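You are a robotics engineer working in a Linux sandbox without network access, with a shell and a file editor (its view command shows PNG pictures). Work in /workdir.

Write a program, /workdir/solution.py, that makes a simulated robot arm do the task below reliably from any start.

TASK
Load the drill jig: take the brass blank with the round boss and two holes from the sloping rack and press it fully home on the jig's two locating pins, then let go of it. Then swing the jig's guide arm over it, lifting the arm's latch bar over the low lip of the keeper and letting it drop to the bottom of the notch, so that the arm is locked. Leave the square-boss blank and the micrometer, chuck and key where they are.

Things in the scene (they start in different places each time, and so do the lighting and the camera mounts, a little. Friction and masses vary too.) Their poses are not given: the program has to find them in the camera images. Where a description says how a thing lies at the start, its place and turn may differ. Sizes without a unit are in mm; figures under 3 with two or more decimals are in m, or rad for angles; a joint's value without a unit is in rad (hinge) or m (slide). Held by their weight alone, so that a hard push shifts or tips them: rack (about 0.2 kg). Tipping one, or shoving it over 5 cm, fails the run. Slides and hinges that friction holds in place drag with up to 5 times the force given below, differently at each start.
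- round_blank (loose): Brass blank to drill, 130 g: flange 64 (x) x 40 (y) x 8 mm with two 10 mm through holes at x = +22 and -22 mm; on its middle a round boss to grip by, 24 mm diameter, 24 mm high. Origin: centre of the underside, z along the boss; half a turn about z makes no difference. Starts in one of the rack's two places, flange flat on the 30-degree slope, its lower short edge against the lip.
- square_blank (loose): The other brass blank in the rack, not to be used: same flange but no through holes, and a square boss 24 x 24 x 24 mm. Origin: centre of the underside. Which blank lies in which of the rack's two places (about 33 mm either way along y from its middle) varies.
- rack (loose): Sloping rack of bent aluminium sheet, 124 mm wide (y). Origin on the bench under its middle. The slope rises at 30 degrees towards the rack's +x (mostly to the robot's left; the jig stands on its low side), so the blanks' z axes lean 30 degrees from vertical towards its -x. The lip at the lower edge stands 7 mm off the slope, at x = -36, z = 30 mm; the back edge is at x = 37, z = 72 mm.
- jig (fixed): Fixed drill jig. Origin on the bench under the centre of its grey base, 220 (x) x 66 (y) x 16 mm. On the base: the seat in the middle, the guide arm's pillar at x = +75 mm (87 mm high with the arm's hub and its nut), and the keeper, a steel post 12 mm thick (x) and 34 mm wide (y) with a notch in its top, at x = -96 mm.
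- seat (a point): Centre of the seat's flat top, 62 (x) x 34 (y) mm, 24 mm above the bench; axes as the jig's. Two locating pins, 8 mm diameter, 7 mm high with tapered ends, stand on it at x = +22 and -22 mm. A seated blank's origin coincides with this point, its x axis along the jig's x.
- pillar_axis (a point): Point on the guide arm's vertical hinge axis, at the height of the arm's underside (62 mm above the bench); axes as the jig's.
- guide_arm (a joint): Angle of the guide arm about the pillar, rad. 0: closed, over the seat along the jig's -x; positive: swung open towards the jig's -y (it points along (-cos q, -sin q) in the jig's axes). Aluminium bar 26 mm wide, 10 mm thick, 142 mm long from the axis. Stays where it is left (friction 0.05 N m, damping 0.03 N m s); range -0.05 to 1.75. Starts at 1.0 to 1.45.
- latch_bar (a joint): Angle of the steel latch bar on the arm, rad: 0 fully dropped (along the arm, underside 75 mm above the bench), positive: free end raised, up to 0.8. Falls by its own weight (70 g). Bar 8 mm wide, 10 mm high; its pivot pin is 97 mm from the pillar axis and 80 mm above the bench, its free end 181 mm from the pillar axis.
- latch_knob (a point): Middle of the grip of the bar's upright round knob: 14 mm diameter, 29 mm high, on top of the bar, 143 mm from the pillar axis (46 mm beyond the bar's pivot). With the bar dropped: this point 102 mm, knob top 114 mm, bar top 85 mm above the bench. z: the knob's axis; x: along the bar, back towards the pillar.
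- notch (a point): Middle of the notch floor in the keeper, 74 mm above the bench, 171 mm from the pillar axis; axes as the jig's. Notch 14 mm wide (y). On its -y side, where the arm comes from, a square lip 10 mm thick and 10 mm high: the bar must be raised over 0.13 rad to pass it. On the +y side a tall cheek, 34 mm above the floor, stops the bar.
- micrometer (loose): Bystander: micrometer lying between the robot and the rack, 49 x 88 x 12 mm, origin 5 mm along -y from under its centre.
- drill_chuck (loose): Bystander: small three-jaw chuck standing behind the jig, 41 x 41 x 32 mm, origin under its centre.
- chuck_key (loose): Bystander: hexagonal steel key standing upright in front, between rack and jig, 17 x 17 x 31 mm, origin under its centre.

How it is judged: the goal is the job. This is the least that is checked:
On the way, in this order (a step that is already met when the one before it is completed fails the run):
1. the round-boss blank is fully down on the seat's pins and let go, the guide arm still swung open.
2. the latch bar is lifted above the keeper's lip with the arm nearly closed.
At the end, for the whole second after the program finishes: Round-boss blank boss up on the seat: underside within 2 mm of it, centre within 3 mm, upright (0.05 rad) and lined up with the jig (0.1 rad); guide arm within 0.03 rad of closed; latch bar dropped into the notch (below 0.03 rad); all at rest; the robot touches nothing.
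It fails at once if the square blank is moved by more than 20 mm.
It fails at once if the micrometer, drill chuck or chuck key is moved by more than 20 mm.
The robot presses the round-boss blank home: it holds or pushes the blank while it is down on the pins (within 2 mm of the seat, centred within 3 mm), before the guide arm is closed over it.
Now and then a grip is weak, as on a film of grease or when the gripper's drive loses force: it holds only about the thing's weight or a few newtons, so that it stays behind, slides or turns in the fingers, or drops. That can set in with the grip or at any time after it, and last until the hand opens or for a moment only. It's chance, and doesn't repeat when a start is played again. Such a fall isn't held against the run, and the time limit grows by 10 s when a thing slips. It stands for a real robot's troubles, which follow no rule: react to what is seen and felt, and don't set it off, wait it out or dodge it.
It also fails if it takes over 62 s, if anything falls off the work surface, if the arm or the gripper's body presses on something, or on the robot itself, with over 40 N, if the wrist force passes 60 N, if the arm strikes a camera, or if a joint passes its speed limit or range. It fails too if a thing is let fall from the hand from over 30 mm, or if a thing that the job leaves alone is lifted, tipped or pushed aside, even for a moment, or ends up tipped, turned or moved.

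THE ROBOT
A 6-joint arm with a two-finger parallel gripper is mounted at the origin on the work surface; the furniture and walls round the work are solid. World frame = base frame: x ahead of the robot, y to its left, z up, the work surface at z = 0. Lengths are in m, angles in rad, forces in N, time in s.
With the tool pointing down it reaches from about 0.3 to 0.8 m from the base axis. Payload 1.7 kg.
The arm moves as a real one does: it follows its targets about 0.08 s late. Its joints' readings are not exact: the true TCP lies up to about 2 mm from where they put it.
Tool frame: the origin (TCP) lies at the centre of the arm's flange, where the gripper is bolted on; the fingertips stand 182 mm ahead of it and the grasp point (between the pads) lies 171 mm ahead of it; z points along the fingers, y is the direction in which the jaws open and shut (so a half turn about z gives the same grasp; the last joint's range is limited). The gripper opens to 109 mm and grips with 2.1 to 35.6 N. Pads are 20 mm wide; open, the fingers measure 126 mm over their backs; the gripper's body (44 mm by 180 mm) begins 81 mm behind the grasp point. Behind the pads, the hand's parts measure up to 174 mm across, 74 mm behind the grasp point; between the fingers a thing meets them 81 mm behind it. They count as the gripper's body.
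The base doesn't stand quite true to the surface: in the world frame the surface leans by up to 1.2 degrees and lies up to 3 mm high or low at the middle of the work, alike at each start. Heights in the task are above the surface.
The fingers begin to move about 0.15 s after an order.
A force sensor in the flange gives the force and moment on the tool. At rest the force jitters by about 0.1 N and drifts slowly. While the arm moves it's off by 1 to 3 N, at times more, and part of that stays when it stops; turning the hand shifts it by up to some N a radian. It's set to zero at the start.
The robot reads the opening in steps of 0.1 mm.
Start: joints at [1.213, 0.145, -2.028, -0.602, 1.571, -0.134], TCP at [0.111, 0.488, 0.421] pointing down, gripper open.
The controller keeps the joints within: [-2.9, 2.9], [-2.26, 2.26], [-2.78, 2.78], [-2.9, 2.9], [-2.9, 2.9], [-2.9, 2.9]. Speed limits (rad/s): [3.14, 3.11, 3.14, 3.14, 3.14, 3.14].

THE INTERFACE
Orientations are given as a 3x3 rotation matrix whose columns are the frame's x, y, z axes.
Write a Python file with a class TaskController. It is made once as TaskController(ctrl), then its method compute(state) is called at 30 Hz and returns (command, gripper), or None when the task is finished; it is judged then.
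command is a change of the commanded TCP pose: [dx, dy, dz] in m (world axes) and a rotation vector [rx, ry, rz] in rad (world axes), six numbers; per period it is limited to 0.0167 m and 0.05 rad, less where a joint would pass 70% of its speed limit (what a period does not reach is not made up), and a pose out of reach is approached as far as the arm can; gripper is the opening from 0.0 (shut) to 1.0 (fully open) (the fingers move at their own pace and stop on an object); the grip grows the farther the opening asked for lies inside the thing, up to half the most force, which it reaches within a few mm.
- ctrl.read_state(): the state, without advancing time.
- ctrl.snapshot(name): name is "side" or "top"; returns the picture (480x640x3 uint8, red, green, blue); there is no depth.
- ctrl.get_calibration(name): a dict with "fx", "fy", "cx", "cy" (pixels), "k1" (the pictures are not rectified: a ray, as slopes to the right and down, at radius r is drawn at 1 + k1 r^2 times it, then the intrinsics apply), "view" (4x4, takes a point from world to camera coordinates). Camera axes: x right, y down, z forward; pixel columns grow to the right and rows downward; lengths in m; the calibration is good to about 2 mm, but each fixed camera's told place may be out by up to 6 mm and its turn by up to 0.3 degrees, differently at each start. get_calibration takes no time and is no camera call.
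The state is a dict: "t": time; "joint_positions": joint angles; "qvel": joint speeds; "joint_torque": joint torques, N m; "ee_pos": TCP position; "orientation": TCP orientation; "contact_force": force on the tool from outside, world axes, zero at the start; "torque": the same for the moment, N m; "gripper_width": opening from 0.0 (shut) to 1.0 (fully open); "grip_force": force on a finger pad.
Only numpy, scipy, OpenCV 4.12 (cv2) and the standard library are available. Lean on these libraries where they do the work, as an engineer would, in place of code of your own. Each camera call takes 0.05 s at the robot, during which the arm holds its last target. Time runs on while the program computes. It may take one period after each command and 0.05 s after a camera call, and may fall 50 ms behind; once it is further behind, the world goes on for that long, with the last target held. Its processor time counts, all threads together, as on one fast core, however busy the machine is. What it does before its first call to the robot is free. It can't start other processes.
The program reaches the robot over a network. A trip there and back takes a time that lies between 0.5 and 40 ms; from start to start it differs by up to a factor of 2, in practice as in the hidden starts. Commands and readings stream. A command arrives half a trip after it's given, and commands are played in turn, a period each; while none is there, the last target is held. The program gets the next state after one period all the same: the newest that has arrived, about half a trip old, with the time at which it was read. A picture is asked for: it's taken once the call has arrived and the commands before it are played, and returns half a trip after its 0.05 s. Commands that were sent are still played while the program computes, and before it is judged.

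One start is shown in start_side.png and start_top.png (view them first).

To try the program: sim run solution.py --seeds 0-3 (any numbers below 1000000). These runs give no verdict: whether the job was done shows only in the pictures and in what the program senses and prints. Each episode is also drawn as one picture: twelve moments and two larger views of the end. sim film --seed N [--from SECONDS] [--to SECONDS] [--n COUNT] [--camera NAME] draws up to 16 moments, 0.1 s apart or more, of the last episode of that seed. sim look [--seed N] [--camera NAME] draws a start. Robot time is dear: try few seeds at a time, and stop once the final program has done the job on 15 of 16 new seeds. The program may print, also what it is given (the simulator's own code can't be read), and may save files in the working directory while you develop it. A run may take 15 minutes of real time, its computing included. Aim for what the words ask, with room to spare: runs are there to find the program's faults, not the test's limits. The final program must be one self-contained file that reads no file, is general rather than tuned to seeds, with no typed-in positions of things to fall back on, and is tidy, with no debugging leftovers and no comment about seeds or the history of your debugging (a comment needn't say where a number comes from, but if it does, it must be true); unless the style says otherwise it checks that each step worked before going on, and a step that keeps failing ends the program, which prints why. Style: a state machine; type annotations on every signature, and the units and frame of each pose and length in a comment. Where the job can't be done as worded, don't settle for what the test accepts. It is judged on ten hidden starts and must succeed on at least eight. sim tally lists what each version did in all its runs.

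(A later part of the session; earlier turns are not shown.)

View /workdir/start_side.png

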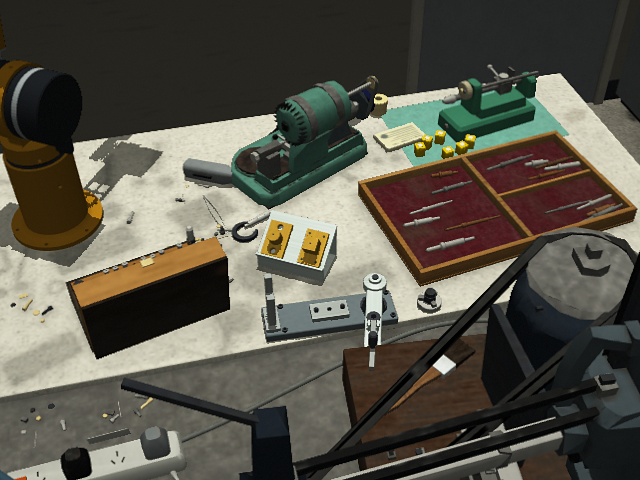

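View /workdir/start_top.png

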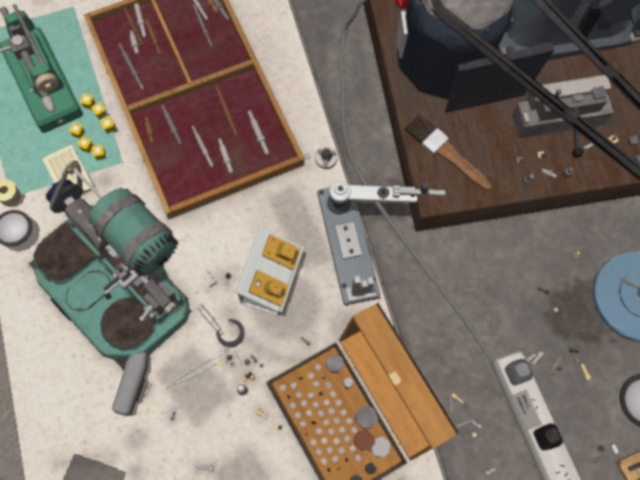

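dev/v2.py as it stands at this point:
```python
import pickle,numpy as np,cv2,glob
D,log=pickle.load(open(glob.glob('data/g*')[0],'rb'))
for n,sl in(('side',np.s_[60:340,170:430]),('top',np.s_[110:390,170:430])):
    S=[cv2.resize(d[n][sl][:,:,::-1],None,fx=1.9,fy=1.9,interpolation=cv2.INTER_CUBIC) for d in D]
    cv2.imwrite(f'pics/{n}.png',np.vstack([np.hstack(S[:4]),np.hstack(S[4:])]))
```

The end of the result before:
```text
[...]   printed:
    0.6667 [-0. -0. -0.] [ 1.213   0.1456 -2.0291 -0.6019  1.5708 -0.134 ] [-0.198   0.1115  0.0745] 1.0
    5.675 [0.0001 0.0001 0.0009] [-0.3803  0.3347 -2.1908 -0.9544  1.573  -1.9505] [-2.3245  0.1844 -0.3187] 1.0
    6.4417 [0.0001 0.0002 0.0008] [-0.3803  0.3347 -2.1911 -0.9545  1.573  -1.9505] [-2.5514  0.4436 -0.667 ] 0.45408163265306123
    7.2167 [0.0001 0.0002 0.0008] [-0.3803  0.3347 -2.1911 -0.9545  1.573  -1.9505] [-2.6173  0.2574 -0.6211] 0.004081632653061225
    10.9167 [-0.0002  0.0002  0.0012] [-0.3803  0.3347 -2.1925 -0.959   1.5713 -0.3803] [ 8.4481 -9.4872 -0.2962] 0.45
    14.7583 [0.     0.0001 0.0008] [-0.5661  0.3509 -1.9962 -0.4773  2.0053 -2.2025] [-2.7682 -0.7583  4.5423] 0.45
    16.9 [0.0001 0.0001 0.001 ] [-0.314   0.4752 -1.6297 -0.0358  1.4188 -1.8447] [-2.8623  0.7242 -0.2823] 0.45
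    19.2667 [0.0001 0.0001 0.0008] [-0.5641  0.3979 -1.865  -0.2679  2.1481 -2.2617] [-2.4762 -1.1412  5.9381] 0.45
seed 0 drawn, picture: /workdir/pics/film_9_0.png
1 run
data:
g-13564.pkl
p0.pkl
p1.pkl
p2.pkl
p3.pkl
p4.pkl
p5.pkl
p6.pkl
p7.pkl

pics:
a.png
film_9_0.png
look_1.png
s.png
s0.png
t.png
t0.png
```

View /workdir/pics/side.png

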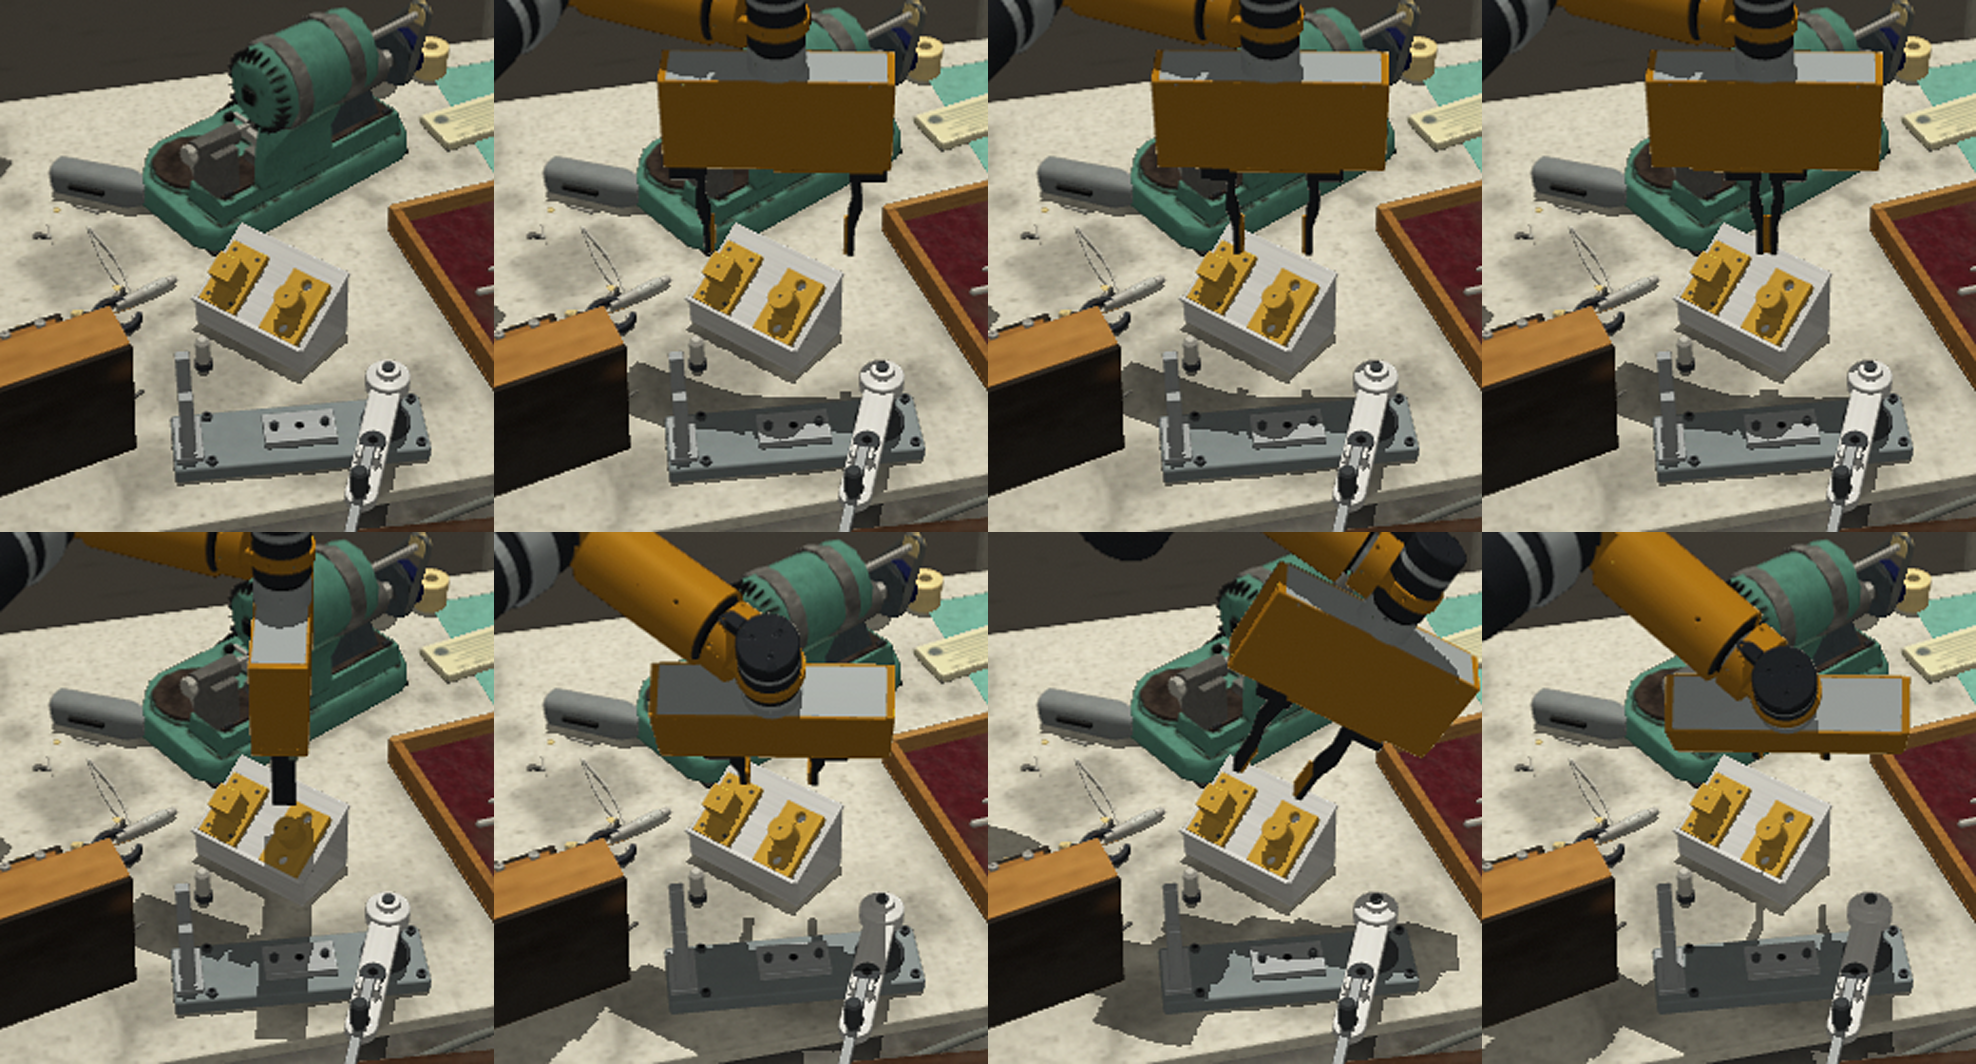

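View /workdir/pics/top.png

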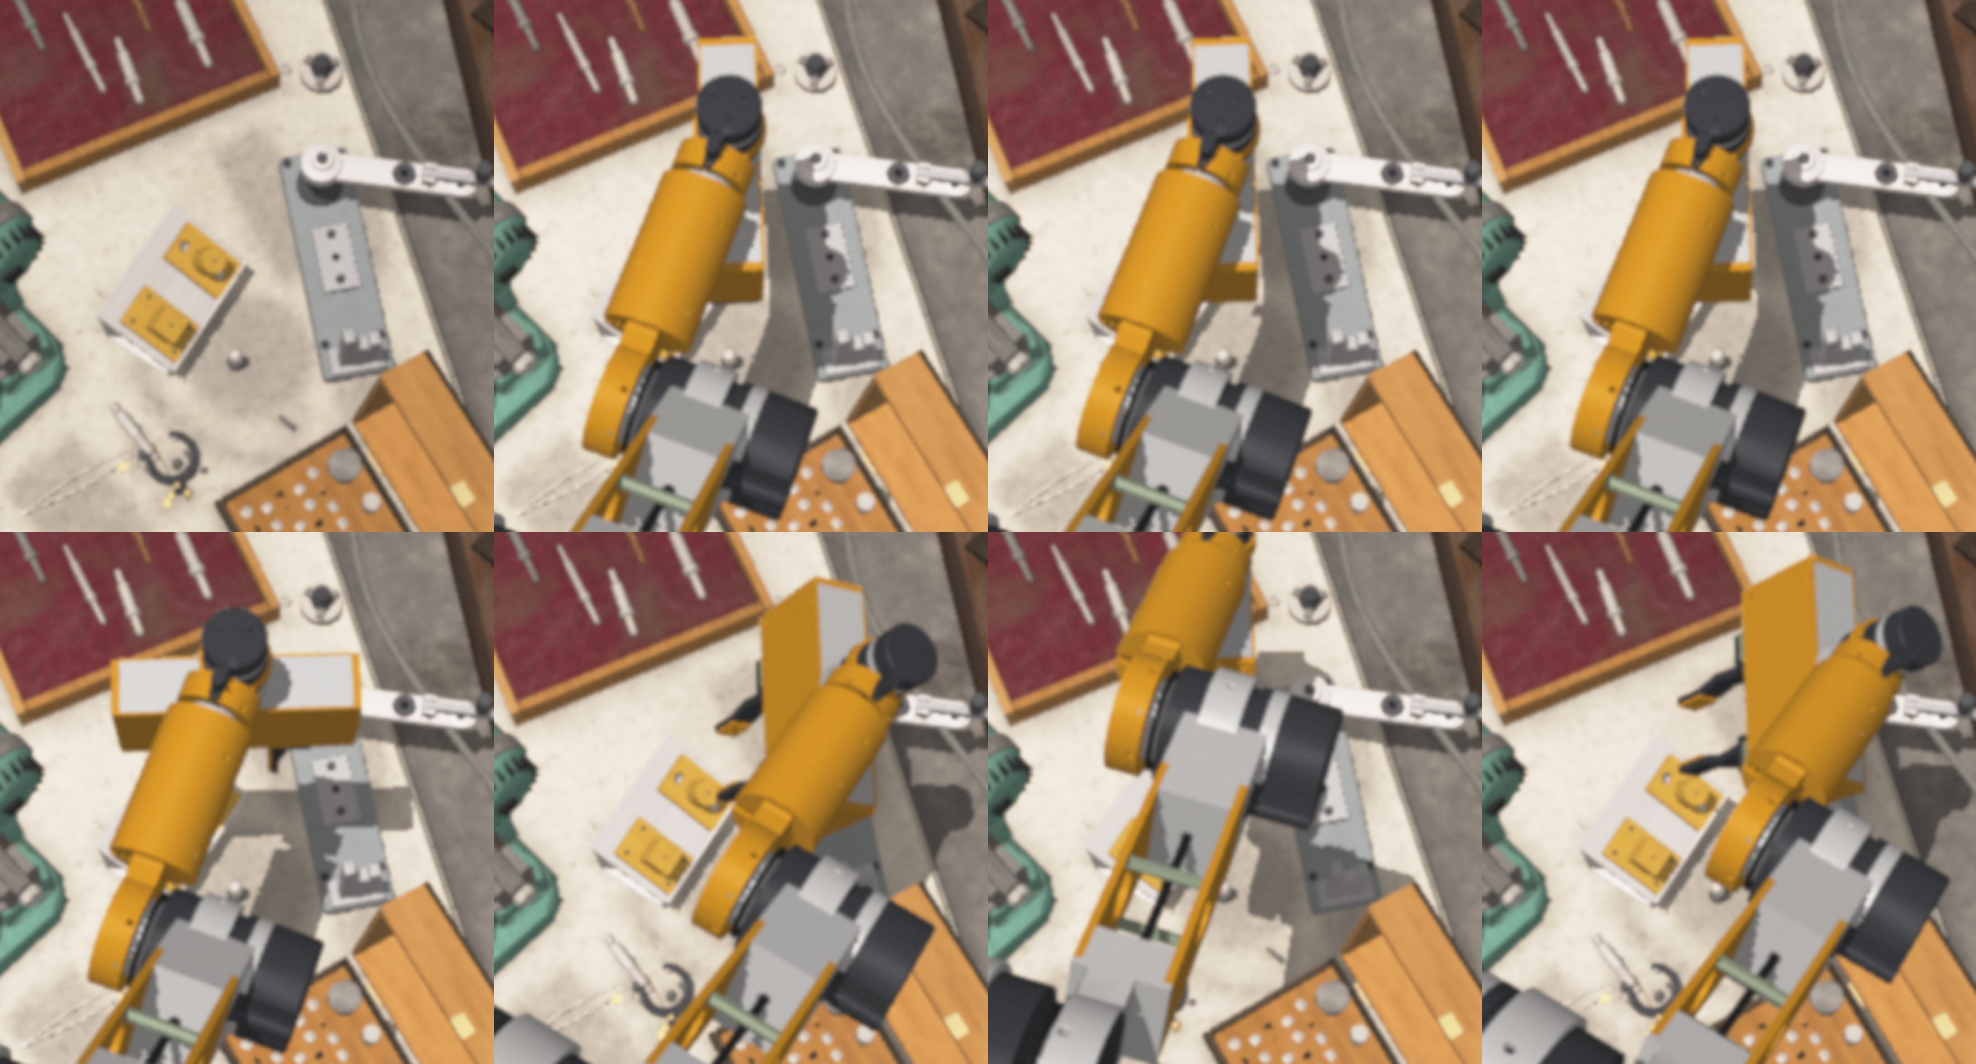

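```bash
cd /workdir; cat > dev/vis.py <<'E'
from __future__ import annotations

import itertools
from collections.abc import Callable, Generator, Sequence
from dataclasses import dataclass
from enum import Enum, auto
from typing import Any

import cv2
import numpy as np
from scipy.ndimage import map_coordinates
from scipy.optimize import least_squares
from scipy.spatial.transform import Rotation

Array = np.ndarray

cv2.setNumThreads(1)


class Failure(Exception):
    """The job cannot go on; the message says why."""


# ---------------------------------------------------------------- geometry

def pose(xyz: Sequence[float] = (0, 0, 0), rotvec: Sequence[float] = (0, 0, 0)) -> Array:
    """Pose from a translation (m) and a rotation vector (rad), both in the parent frame."""
    out = np.eye(4)
    out[:3, :3] = cv2.Rodrigues(np.array(rotvec, float))[0]
    out[:3, 3] = xyz
    return out


def shift(x: float = 0.0, y: float = 0.0, z: float = 0.0) -> Array:
    """Pure translation, m."""
    return pose((x, y, z))


def turn(x: float = 0.0, y: float = 0.0, z: float = 0.0) -> Array:
    """Pure rotation by a rotation vector, rad."""
    return pose(rotvec=(x, y, z))


def apply(frame: Array, points: Array | Sequence[float]) -> Array:
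    """Take points (m) from a frame into its parent."""
    return np.asarray(points) @ frame[:3, :3].T + frame[:3, 3]


def inv(frame: Array) -> Array:
    """Inverse of a pose."""
    return np.linalg.inv(frame)


def rotvec_between(start: Array, end: Array) -> Array:
    """Rotation vector (rad, parent axes) that turns one pose's axes into another's."""
    return Rotation.from_matrix(end[:3, :3] @ start[:3, :3].T).as_rotvec()


@dataclass(frozen=True)
class Part:
    """A box, or a cylinder along z, in the frame of the body it belongs to."""
    centre: tuple[float, float, float]  # m, body frame
    size: tuple[float, float, float]    # m, full extents along the body's axes
    cylinder: bool = False

    def edges(self, eye: Array) -> tuple[Array, Array]:
        """Points (m) and unit tangents along the edges, as seen from `eye`; all in the body frame."""
        half = np.array(self.size) / 2
        points, tangents, lines = [], [], []
        if self.cylinder:
            angle = np.linspace(0, 2 * np.pi, int(np.pi * self.size[0] / EDGE_STEP), endpoint=False)
            cos, sin = np.cos(angle), np.sin(angle)
            for side in (-1, 1):
                points.append(np.c_[cos, sin, np.full_like(cos, side)] * half)
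                tangents.append(np.c_[-sin, cos, np.zeros_like(cos)])
                across = np.cross(eye - self.centre, (0, 0, side))
                lines.append((2, across / np.linalg.norm(across) * half[0]))
        else:
            for axis, a, b in itertools.product(range(3), (-1, 1), (-1, 1)):
                lines.append((axis, np.roll((0, a, b), axis) * half))
        for axis, middle in lines:
            count = int(np.clip(self.size[axis] / EDGE_STEP, 1, 24))
            along = np.linspace(-half[axis], half[axis], count + 2)[1:-1]
            points.append(middle + np.outer(along, np.eye(3)[axis]))
            tangents.append(np.tile(np.eye(3)[axis], (count, 1)))
        return np.vstack(points) + self.centre, np.vstack(tangents)

    def crossed(self, eye: Array, points: Array, reach: float) -> Array:
        """Which sight lines from `eye` to `points` (m, body frame), `reach` times as long, cut the part."""
        half = np.array(self.size) / 2 - 2e-4
        start, ray = eye - self.centre, points - eye + 1e-12
        ends = np.stack([(-half - start) / ray, (half - start) / ray])
        near, far = ends.min(0).max(1), ends.max(0).min(1)
        if self.cylinder:
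            square = (ray[:, :2] ** 2).sum(1)
            middle = -(ray[:, :2] @ start[:2]) / square
            chord = np.sqrt(np.maximum(middle ** 2 - (start[:2] @ start[:2] - half[0] ** 2) / square, 0))
            near, far = np.maximum(near, middle - chord), np.minimum(far, middle + chord)
        return (near < far) & (near < reach)

    def corners(self) -> Array:
        """Points (m, body frame) whose convex hull is the part."""
        angle = np.arange(16) * np.pi / 8
        ring = zip(np.cos(angle), np.sin(angle)) if self.cylinder else itertools.product((-1, 1), repeat=2)
        return np.array([(x, y, z) for x, y in ring for z in (-1, 1)]) * self.size / 2 + self.centre


Body = tuple[Array, Sequence[Part]]  # pose in the world frame, and parts

EDGE_STEP = 0.003  # m between the points sampled along a model edge

# Tool frame, m.
GRASP_DEPTH = 0.171
HAND_BODY = Part((0, 0, 0.045), (0.044, 0.180, 0.090))
WRIST = Part((0, 0, -0.06), (0.060, 0.060, 0.120), True)

# Blank frame, m.
FLANGE = Part((0, 0, 0.004), (0.064, 0.040, 0.008))
ROUND_BLANK = (FLANGE, Part((0, 0, 0.020), (0.024, 0.024, 0.024), True))
SQUARE_BLANK = (FLANGE, Part((0, 0, 0.020), (0.024, 0.024, 0.024)))
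HOLES = np.array([(0.022, 0, 0.004), (-0.022, 0, 0.004)])
RACK_SLOPE = np.radians(30)


# ------------------------------------------------------------------ vision

class Camera:
    """A fixed camera, with a correction to its told pose."""

    def __init__(self, calibration: dict[str, Any]) -> None:
        self.told = np.array(calibration["view"])  # world frame to camera frame
        self.view = self.told.copy()               # the same, corrected
        self.focal = np.array([calibration["fx"], calibration["fy"]])   # px
        self.centre = np.array([calibration["cx"], calibration["cy"]])  # px
        self.k1 = calibration["k1"]

    @property
    def eye(self) -> Array:
        """The camera's place, m, world frame."""
        return -self.view[:3, :3].T @ self.view[:3, 3]

    def project(self, points: Array) -> Array:
        """Pixels (column, row) of points (m, world frame)."""
        local = apply(self.view, points)
        slope = local[..., :2] / local[..., 2:]
        return slope * (1 + self.k1 * (slope ** 2).sum(-1, keepdims=True)) * self.focal + self.centre

    def rays(self, pixels: Array) -> Array:
        """Unit directions (world frame) of the sight lines through pixels."""
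        matrix = np.diag([*self.focal, 1.0])
        matrix[:2, 2] = self.centre
        slope = cv2.undistortPoints(np.reshape(pixels, (-1, 1, 2)).astype(float), matrix,
                                    np.array([self.k1, 0, 0, 0]))[:, 0]
        rays = np.c_[slope, np.ones(len(slope))] @ self.view[:3, :3]
        return rays / np.linalg.norm(rays, axis=1, keepdims=True)


View = tuple[Camera, Array]  # a camera and its picture, or a map made from the picture


def sample(image: Array, pixels: Array) -> Array:
    """Bilinear samples of a float image at an (n, m, 2) array of pixels."""
    return cv2.remap(image, pixels.astype(np.float32), None, cv2.INTER_LINEAR, borderMode=cv2.BORDER_REPLICATE)


def visible_edges(camera: Camera, bodies: Sequence[Body], hiders: Sequence[Body] = (),
                  outline: bool = False) -> tuple[Array, Array, Array]:
    """Visible edge points (m, world frame), their normals in the picture, and their bodies' indices.

    With `outline`, only the edges between the bodies and the background are kept.
    """
    points, tangents, owners = [], [], []
    for index, (frame, parts) in enumerate(bodies):
        for part in parts:
            spots, along = part.edges(apply(inv(frame), camera.eye))
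            points.append(apply(frame, spots))
            tangents.append(along @ frame[:3, :3].T)
            owners.append(np.full(len(spots), index))
    points, tangents, owners = np.vstack(points), np.vstack(tangents), np.concatenate(owners)
    keep = np.ones(len(points), bool)
    for group, reach in ((bodies, 2.0 if outline else 1.0), (hiders, 1.0)):
        for frame, parts in group:
            local_eye, local = apply(inv(frame), camera.eye), apply(inv(frame), points)
            for part in parts:
                keep &= ~part.crossed(local_eye, local, reach)
    points, tangents = points[keep], tangents[keep]
    normals = (camera.project(points + 1e-4 * tangents) - camera.project(points))[:, ::-1] * (1, -1)
    return points, normals / np.linalg.norm(normals, axis=1, keepdims=True), owners[keep]


def edge_strength(image: Array, pixels: Array, normals: Array, steps: Array) -> Array:
    """Contrast across each edge point, at each of `steps` (px) along its normal."""
    spots = pixels[:, None] + steps[:, None] * normals[:, None]
    change = sample(image, spots + 0.6 * normals[:, None]) - sample(image, spots - 0.6 * normals[:, None])
    return np.linalg.norm(np.atleast_3d(change), axis=2)


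def find_edges(image: Array, pixels: Array, normals: Array, reach: float) -> tuple[Array, Array]:
    """The picture's edge within `reach` px of each model point, and a weight (0 where there is none)."""
    steps = np.arange(-reach, reach + 0.01, 0.125)
    strength = edge_strength(image, pixels, normals, steps)
    best = (strength * np.exp(-0.5 * (steps / reach) ** 2)).argmax(1)
    peak = strength[np.arange(len(best)), best]
    crest = np.maximum(strength - 0.7 * peak[:, None], 0) * (np.abs(steps - steps[best, None]) < 1.1)
    offset = crest @ steps / (crest.sum(1) + 1e-9)
    weight = np.clip(peak / 20 - 0.25, 0, 1) * (np.abs(steps[best]) < reach - 0.1)
    return pixels + offset[:, None] * normals, weight


def solve(errors: Callable[[Array], Array], start: Array, spread: Array, noise: float = 0.5) -> Array:
    """Robust fit of parameters to pixel errors of about `noise` px, under a zero-mean prior of `spread`."""
    def residuals(scaled: Array) -> Array:
        error = errors(scaled * spread) / noise
        return np.r_[np.sign(error) * np.sqrt(np.log1p(error ** 2)), scaled]
    return least_squares(residuals, start / spread, method="lm", xtol=1e-3, ftol=1e-4, max_nfev=150).x * spread


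def calibrate(camera: Camera, shots: Sequence[tuple[Array, Array]]) -> float:
    """Correct the camera's pose from (picture, TCP pose) pairs; return the share of hand edges matched."""
    hands = [(picture.astype(np.float32), *visible_edges(camera, [(tcp, [HAND_BODY])], [(tcp, [WRIST])])[:2])
             for picture, tcp in shots]
    grid = np.mgrid[-12:13, -12:13].reshape(2, -1).T  # px
    votes = np.zeros(len(grid))
    for image, points, normals in hands:
        strength = edge_strength(image, camera.project(points), normals, np.arange(-17, 17.1, 0.5))
        column = np.rint(2 * (normals @ grid.T + 17)).astype(int)
        votes += np.tanh(np.take_along_axis(strength, column, 1) / 40).sum(0)
    slope = grid[votes.argmax()] / camera.focal
    camera.view = turn(-slope[1], slope[0]) @ camera.view
    coarse = np.r_[0, 0, 0, rotvec_between(camera.told, camera.view)]
    points, normals = (np.vstack([hand[k] for hand in hands]) for k in (1, 2))
    spread = np.repeat([0.0012, 0.0006], 3)  # m, rad; tight, as errors along one edge are not independent

    def errors(correction: Array) -> Array:
        camera.view = pose(correction[:3], correction[3:]) @ camera.told
        return ((camera.project(points) - targets) * normals).sum(1) * weights

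    for reach in (2.5, 1.5):
        found = [find_edges(image, camera.project(spots), across, reach) for image, spots, across in hands]
        targets, weights = (np.concatenate([item[k] for item in found]) for k in (0, 1))
        coarse = solve(errors, coarse, spread)
        left = errors(coarse)
    return float(np.mean((weights > 0.3) & (np.abs(left) < 0.7)))
E
cat > dev/t1.py <<'E'
import sys;sys.path.insert(0,'dev')
import pickle,glob,time,vis
from vis import *
np.set_printoptions(precision=4,suppress=True,linewidth=160)
D,log=pickle.load(open(glob.glob('data/g*')[0],'rb'))
def tcp(st):
    T=np.eye(4);T[:3,:3]=st['orientation'];T[:3,3]=st['ee_pos'];return T
rows=[]
for n in('side','top'):
    c=Camera(D[0][n+'_cal']);P=np.array([[.5,-.15,.03]]);p0=c.project(P)
    t=time.time();print(calibrate(c,[(D[k][n],tcp(D[k]['st'])) for k in(1,4,5,6,7)]),time.time()-t,c.project(P)-p0)
    S=[]
    for k in(1,4,5,7):
        T=tcp(D[k]['st']);p,_,_=visible_edges(c,[(T,[HAND_BODY])],[(T,[WRIST])]);uv=c.project(p)
        o=(c.project(apply(T,[0,0,.08]))-80).astype(int);im=cv2.resize(D[k][n][o[1]:o[1]+160,o[0]:o[0]+160,::-1],None,fx=6,fy=6,interpolation=cv2.INTER_CUBIC)
        for u in uv: cv2.circle(im,tuple(np.rint((u-o+.5)*6-.5).astype(int)),2,(0,255,0),-1)
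        S.append(im)
    cv2.imwrite(f'pics/{n}.png',np.vstack([np.hstack(S[:2]),np.hstack(S[2:])]))
E
python3 dev/t1.py
```

View /workdir/pics/side.png

View /workdir/pics/top.png

```text
0.6575931232091691 0.025879621505737305 [[-1.1167 -1.0857]]
0.49415204678362573 0.025878429412841797 [[ 0.3747 -2.6702]]
```

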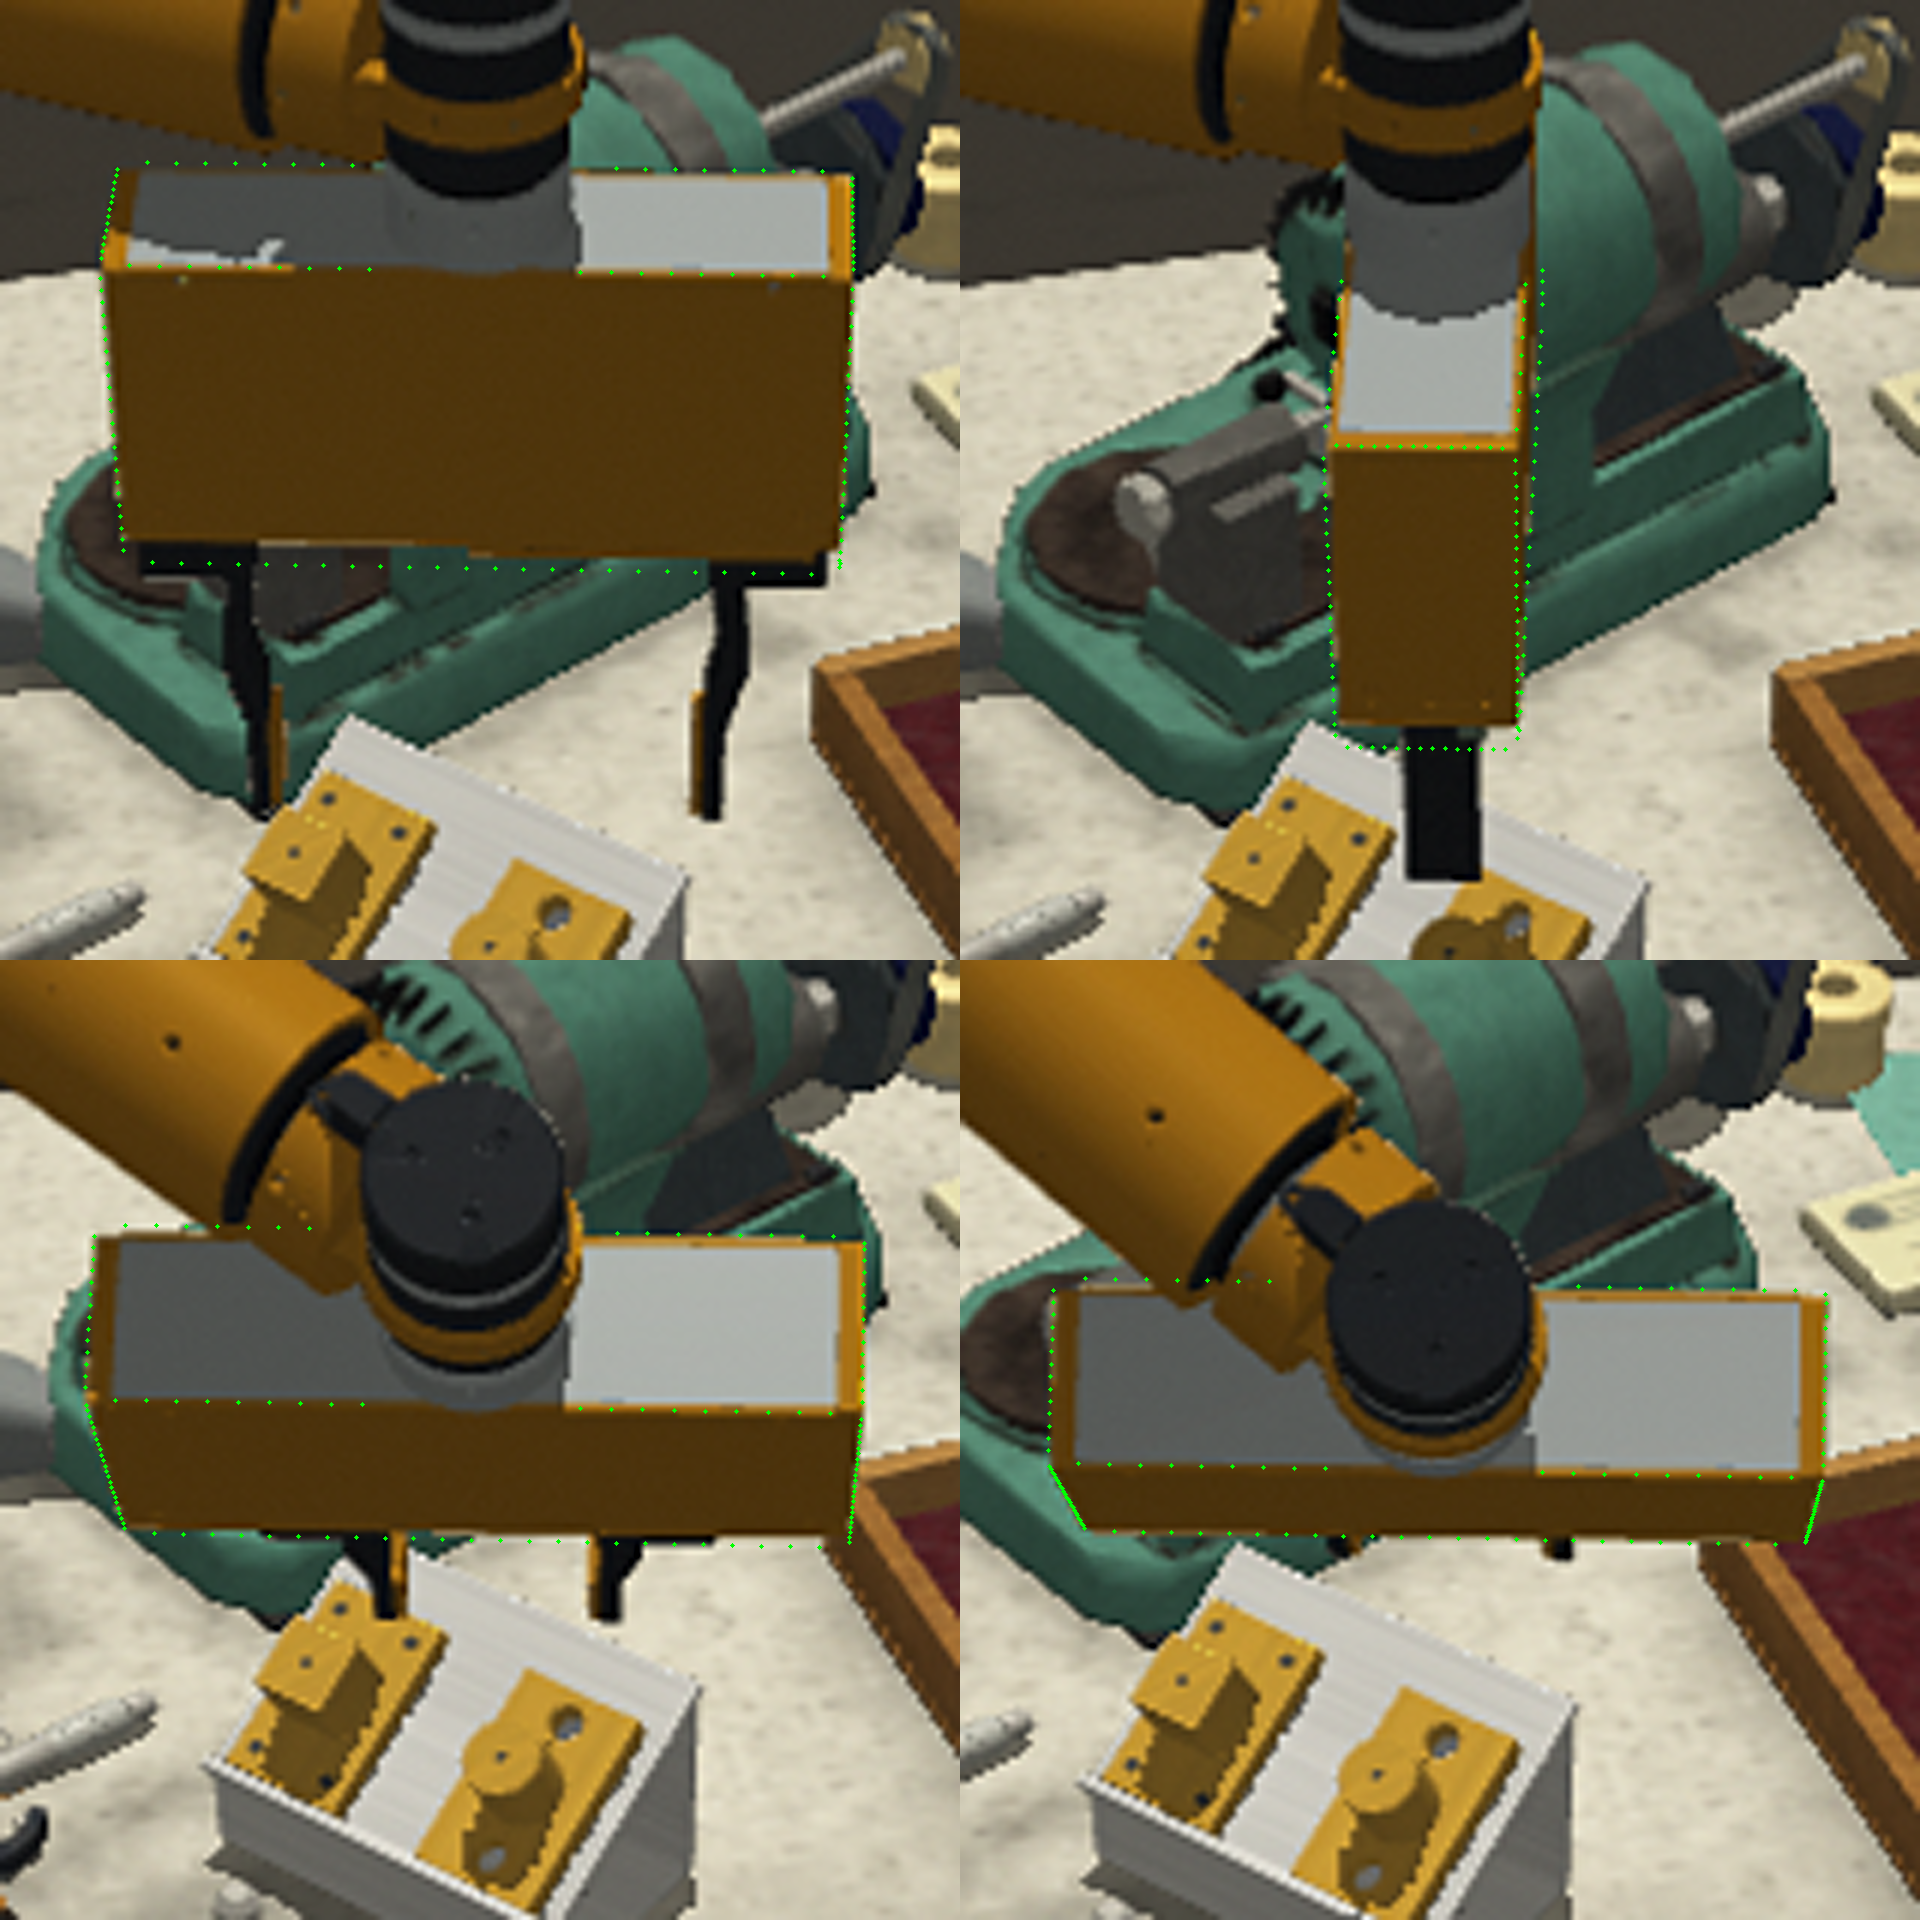

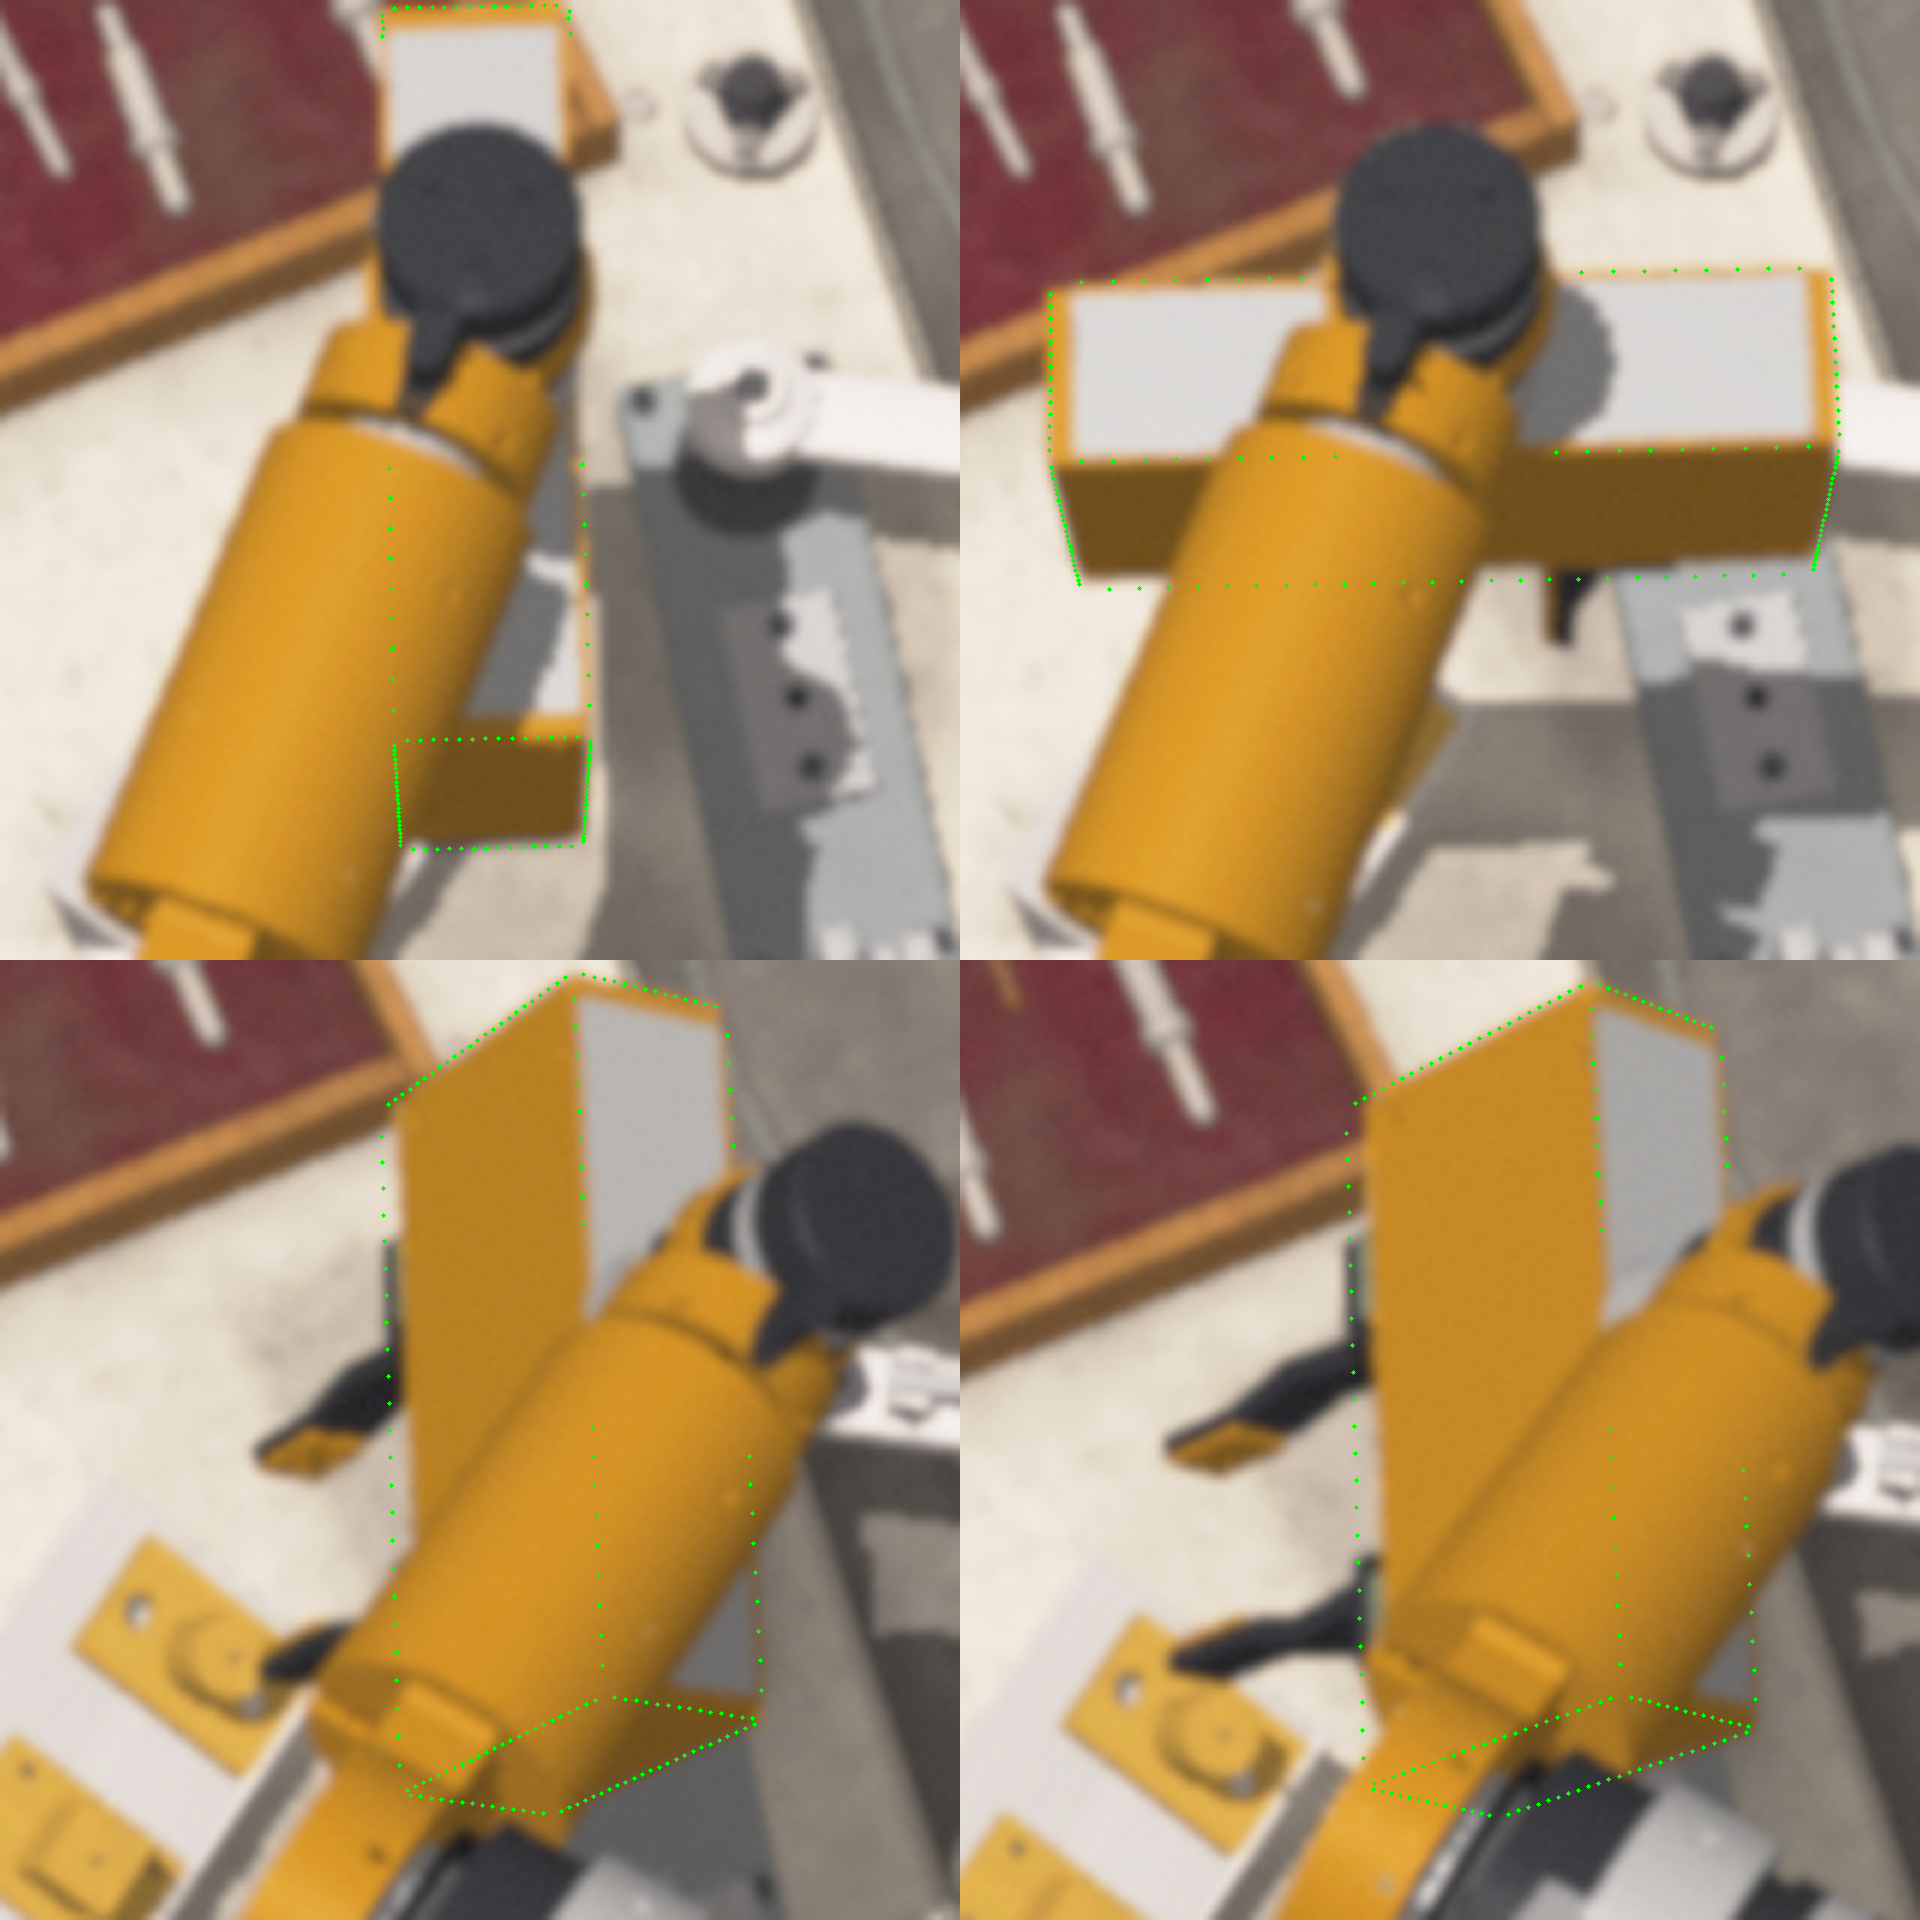

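```bash
cd /workdir; cat > dev/t2.py <<'E'
import sys;sys.path.insert(0,'dev')
import pickle,glob,time,vis
from vis import *
np.set_printoptions(precision=4,suppress=True,linewidth=160)
D,log=pickle.load(open(glob.glob('data/g*')[0],'rb'))
def tcp(st):
    T=np.eye(4);T[:3,:3]=st['orientation'];T[:3,3]=st['ee_pos'];return T
vis.HAND_BODY=B=Part((0,0,.042),(.044,.18,.083))
for n in('side','top'):
  for ch in (slice(0,3),2):
    c=Camera(D[0][n+'_cal']);P=np.array([[.5,-.15,.03]]);p0=c.project(P)
    ks=(1,4,5,6,7)
    calibrate(c,[(D[k][n],tcp(D[k]['st'])) for k in ks]);V=c.view.copy()
    x=np.zeros(10);H=[]
    for k in ks:
        T=tcp(D[k]['st']);p,nn,_=visible_edges(c,[(T,[B])],[(T,[WRIST])],True);l=apply(inv(T),p);m=l[:,2]>.004
        H.append((T,l[m],nn[m],D[k][n].astype(np.float32)[:,:,ch].copy()))
    def pr(x,T,l):
        c.view=pose(x[:3],x[3:6])@V
        return c.project(apply(T,l*(1+np.array([x[6]/.044,x[7]/.18,x[8]/.0835]))))
    for it in range(3):
        F=[find_edges(im,pr(x,T,l),nn,2) for T,l,nn,im in H]
        err=lambda x:np.concatenate([((pr(x,T,l)-t)*nn).sum(1)*w for (T,l,nn,im),(t,w) in zip(H,F)])
        x=solve(err,x,np.r_[[.002]*3,[.001]*3,[.01]*4])
    e=err(x);print(n,x[6:9]*1000+[44,180,83.5],c.project(P)-p0,np.median(abs(e[e!=0])))
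    for (T,l,nn,im),(t,w) in zip(H,F):
        e=((pr(x,T,l)-t)*nn).sum(1);m=(w>.5)&(abs(e)<1)
        print('  ',m.sum(),len(m),np.linalg.lstsq(nn[m],e[m])[0])
E
python3 dev/t2.py
```

```text
side [ 42.7988 179.6187  81.8943] [[-1.1856 -0.0319]] 0.24928775494060024
   58 72 [-0.0546 -0.0132]
   57 65 [-0.1325  0.4555]
   60 71 [0.0476 0.025 ]
   68 84 [ 0.0508 -0.0033]
   68 70 [0.2473 0.0289]
side [ 42.0775 179.4731  81.0612] [[-1.1562  0.1038]] 0.2232667793613493
   56 72 [-0.0865  0.2691]
   59 65 [-0.1512  0.2674]
   59 71 [-0.0175 -0.0692]
   64 84 [0.0662 0.0733]
   68 70 [ 0.2263 -0.0004]
top [ 42.4432 179.7256  83.7992] [[ 0.5804 -2.4697]] 0.21448748336614742
   40 64 [-0.0999 -0.249 ]
   59 70 [0.1545 0.3007]
   63 84 [-0.2128  0.0806]
   7 61 [-0.2183  5.9661]
   57 84 [-0.0882 -0.0268]
top [ 42.3156 179.5523  82.0101] [[ 0.548  -2.4131]] 0.15520410789907643
   40 64 [-0.0984 -0.3054]
   58 70 [0.1048 0.2333]
   54 84 [-0.0164 -0.044 ]
   5 61 [ 0.1602 11.6207]
   50 84 [-0.0649  0.0576]
```

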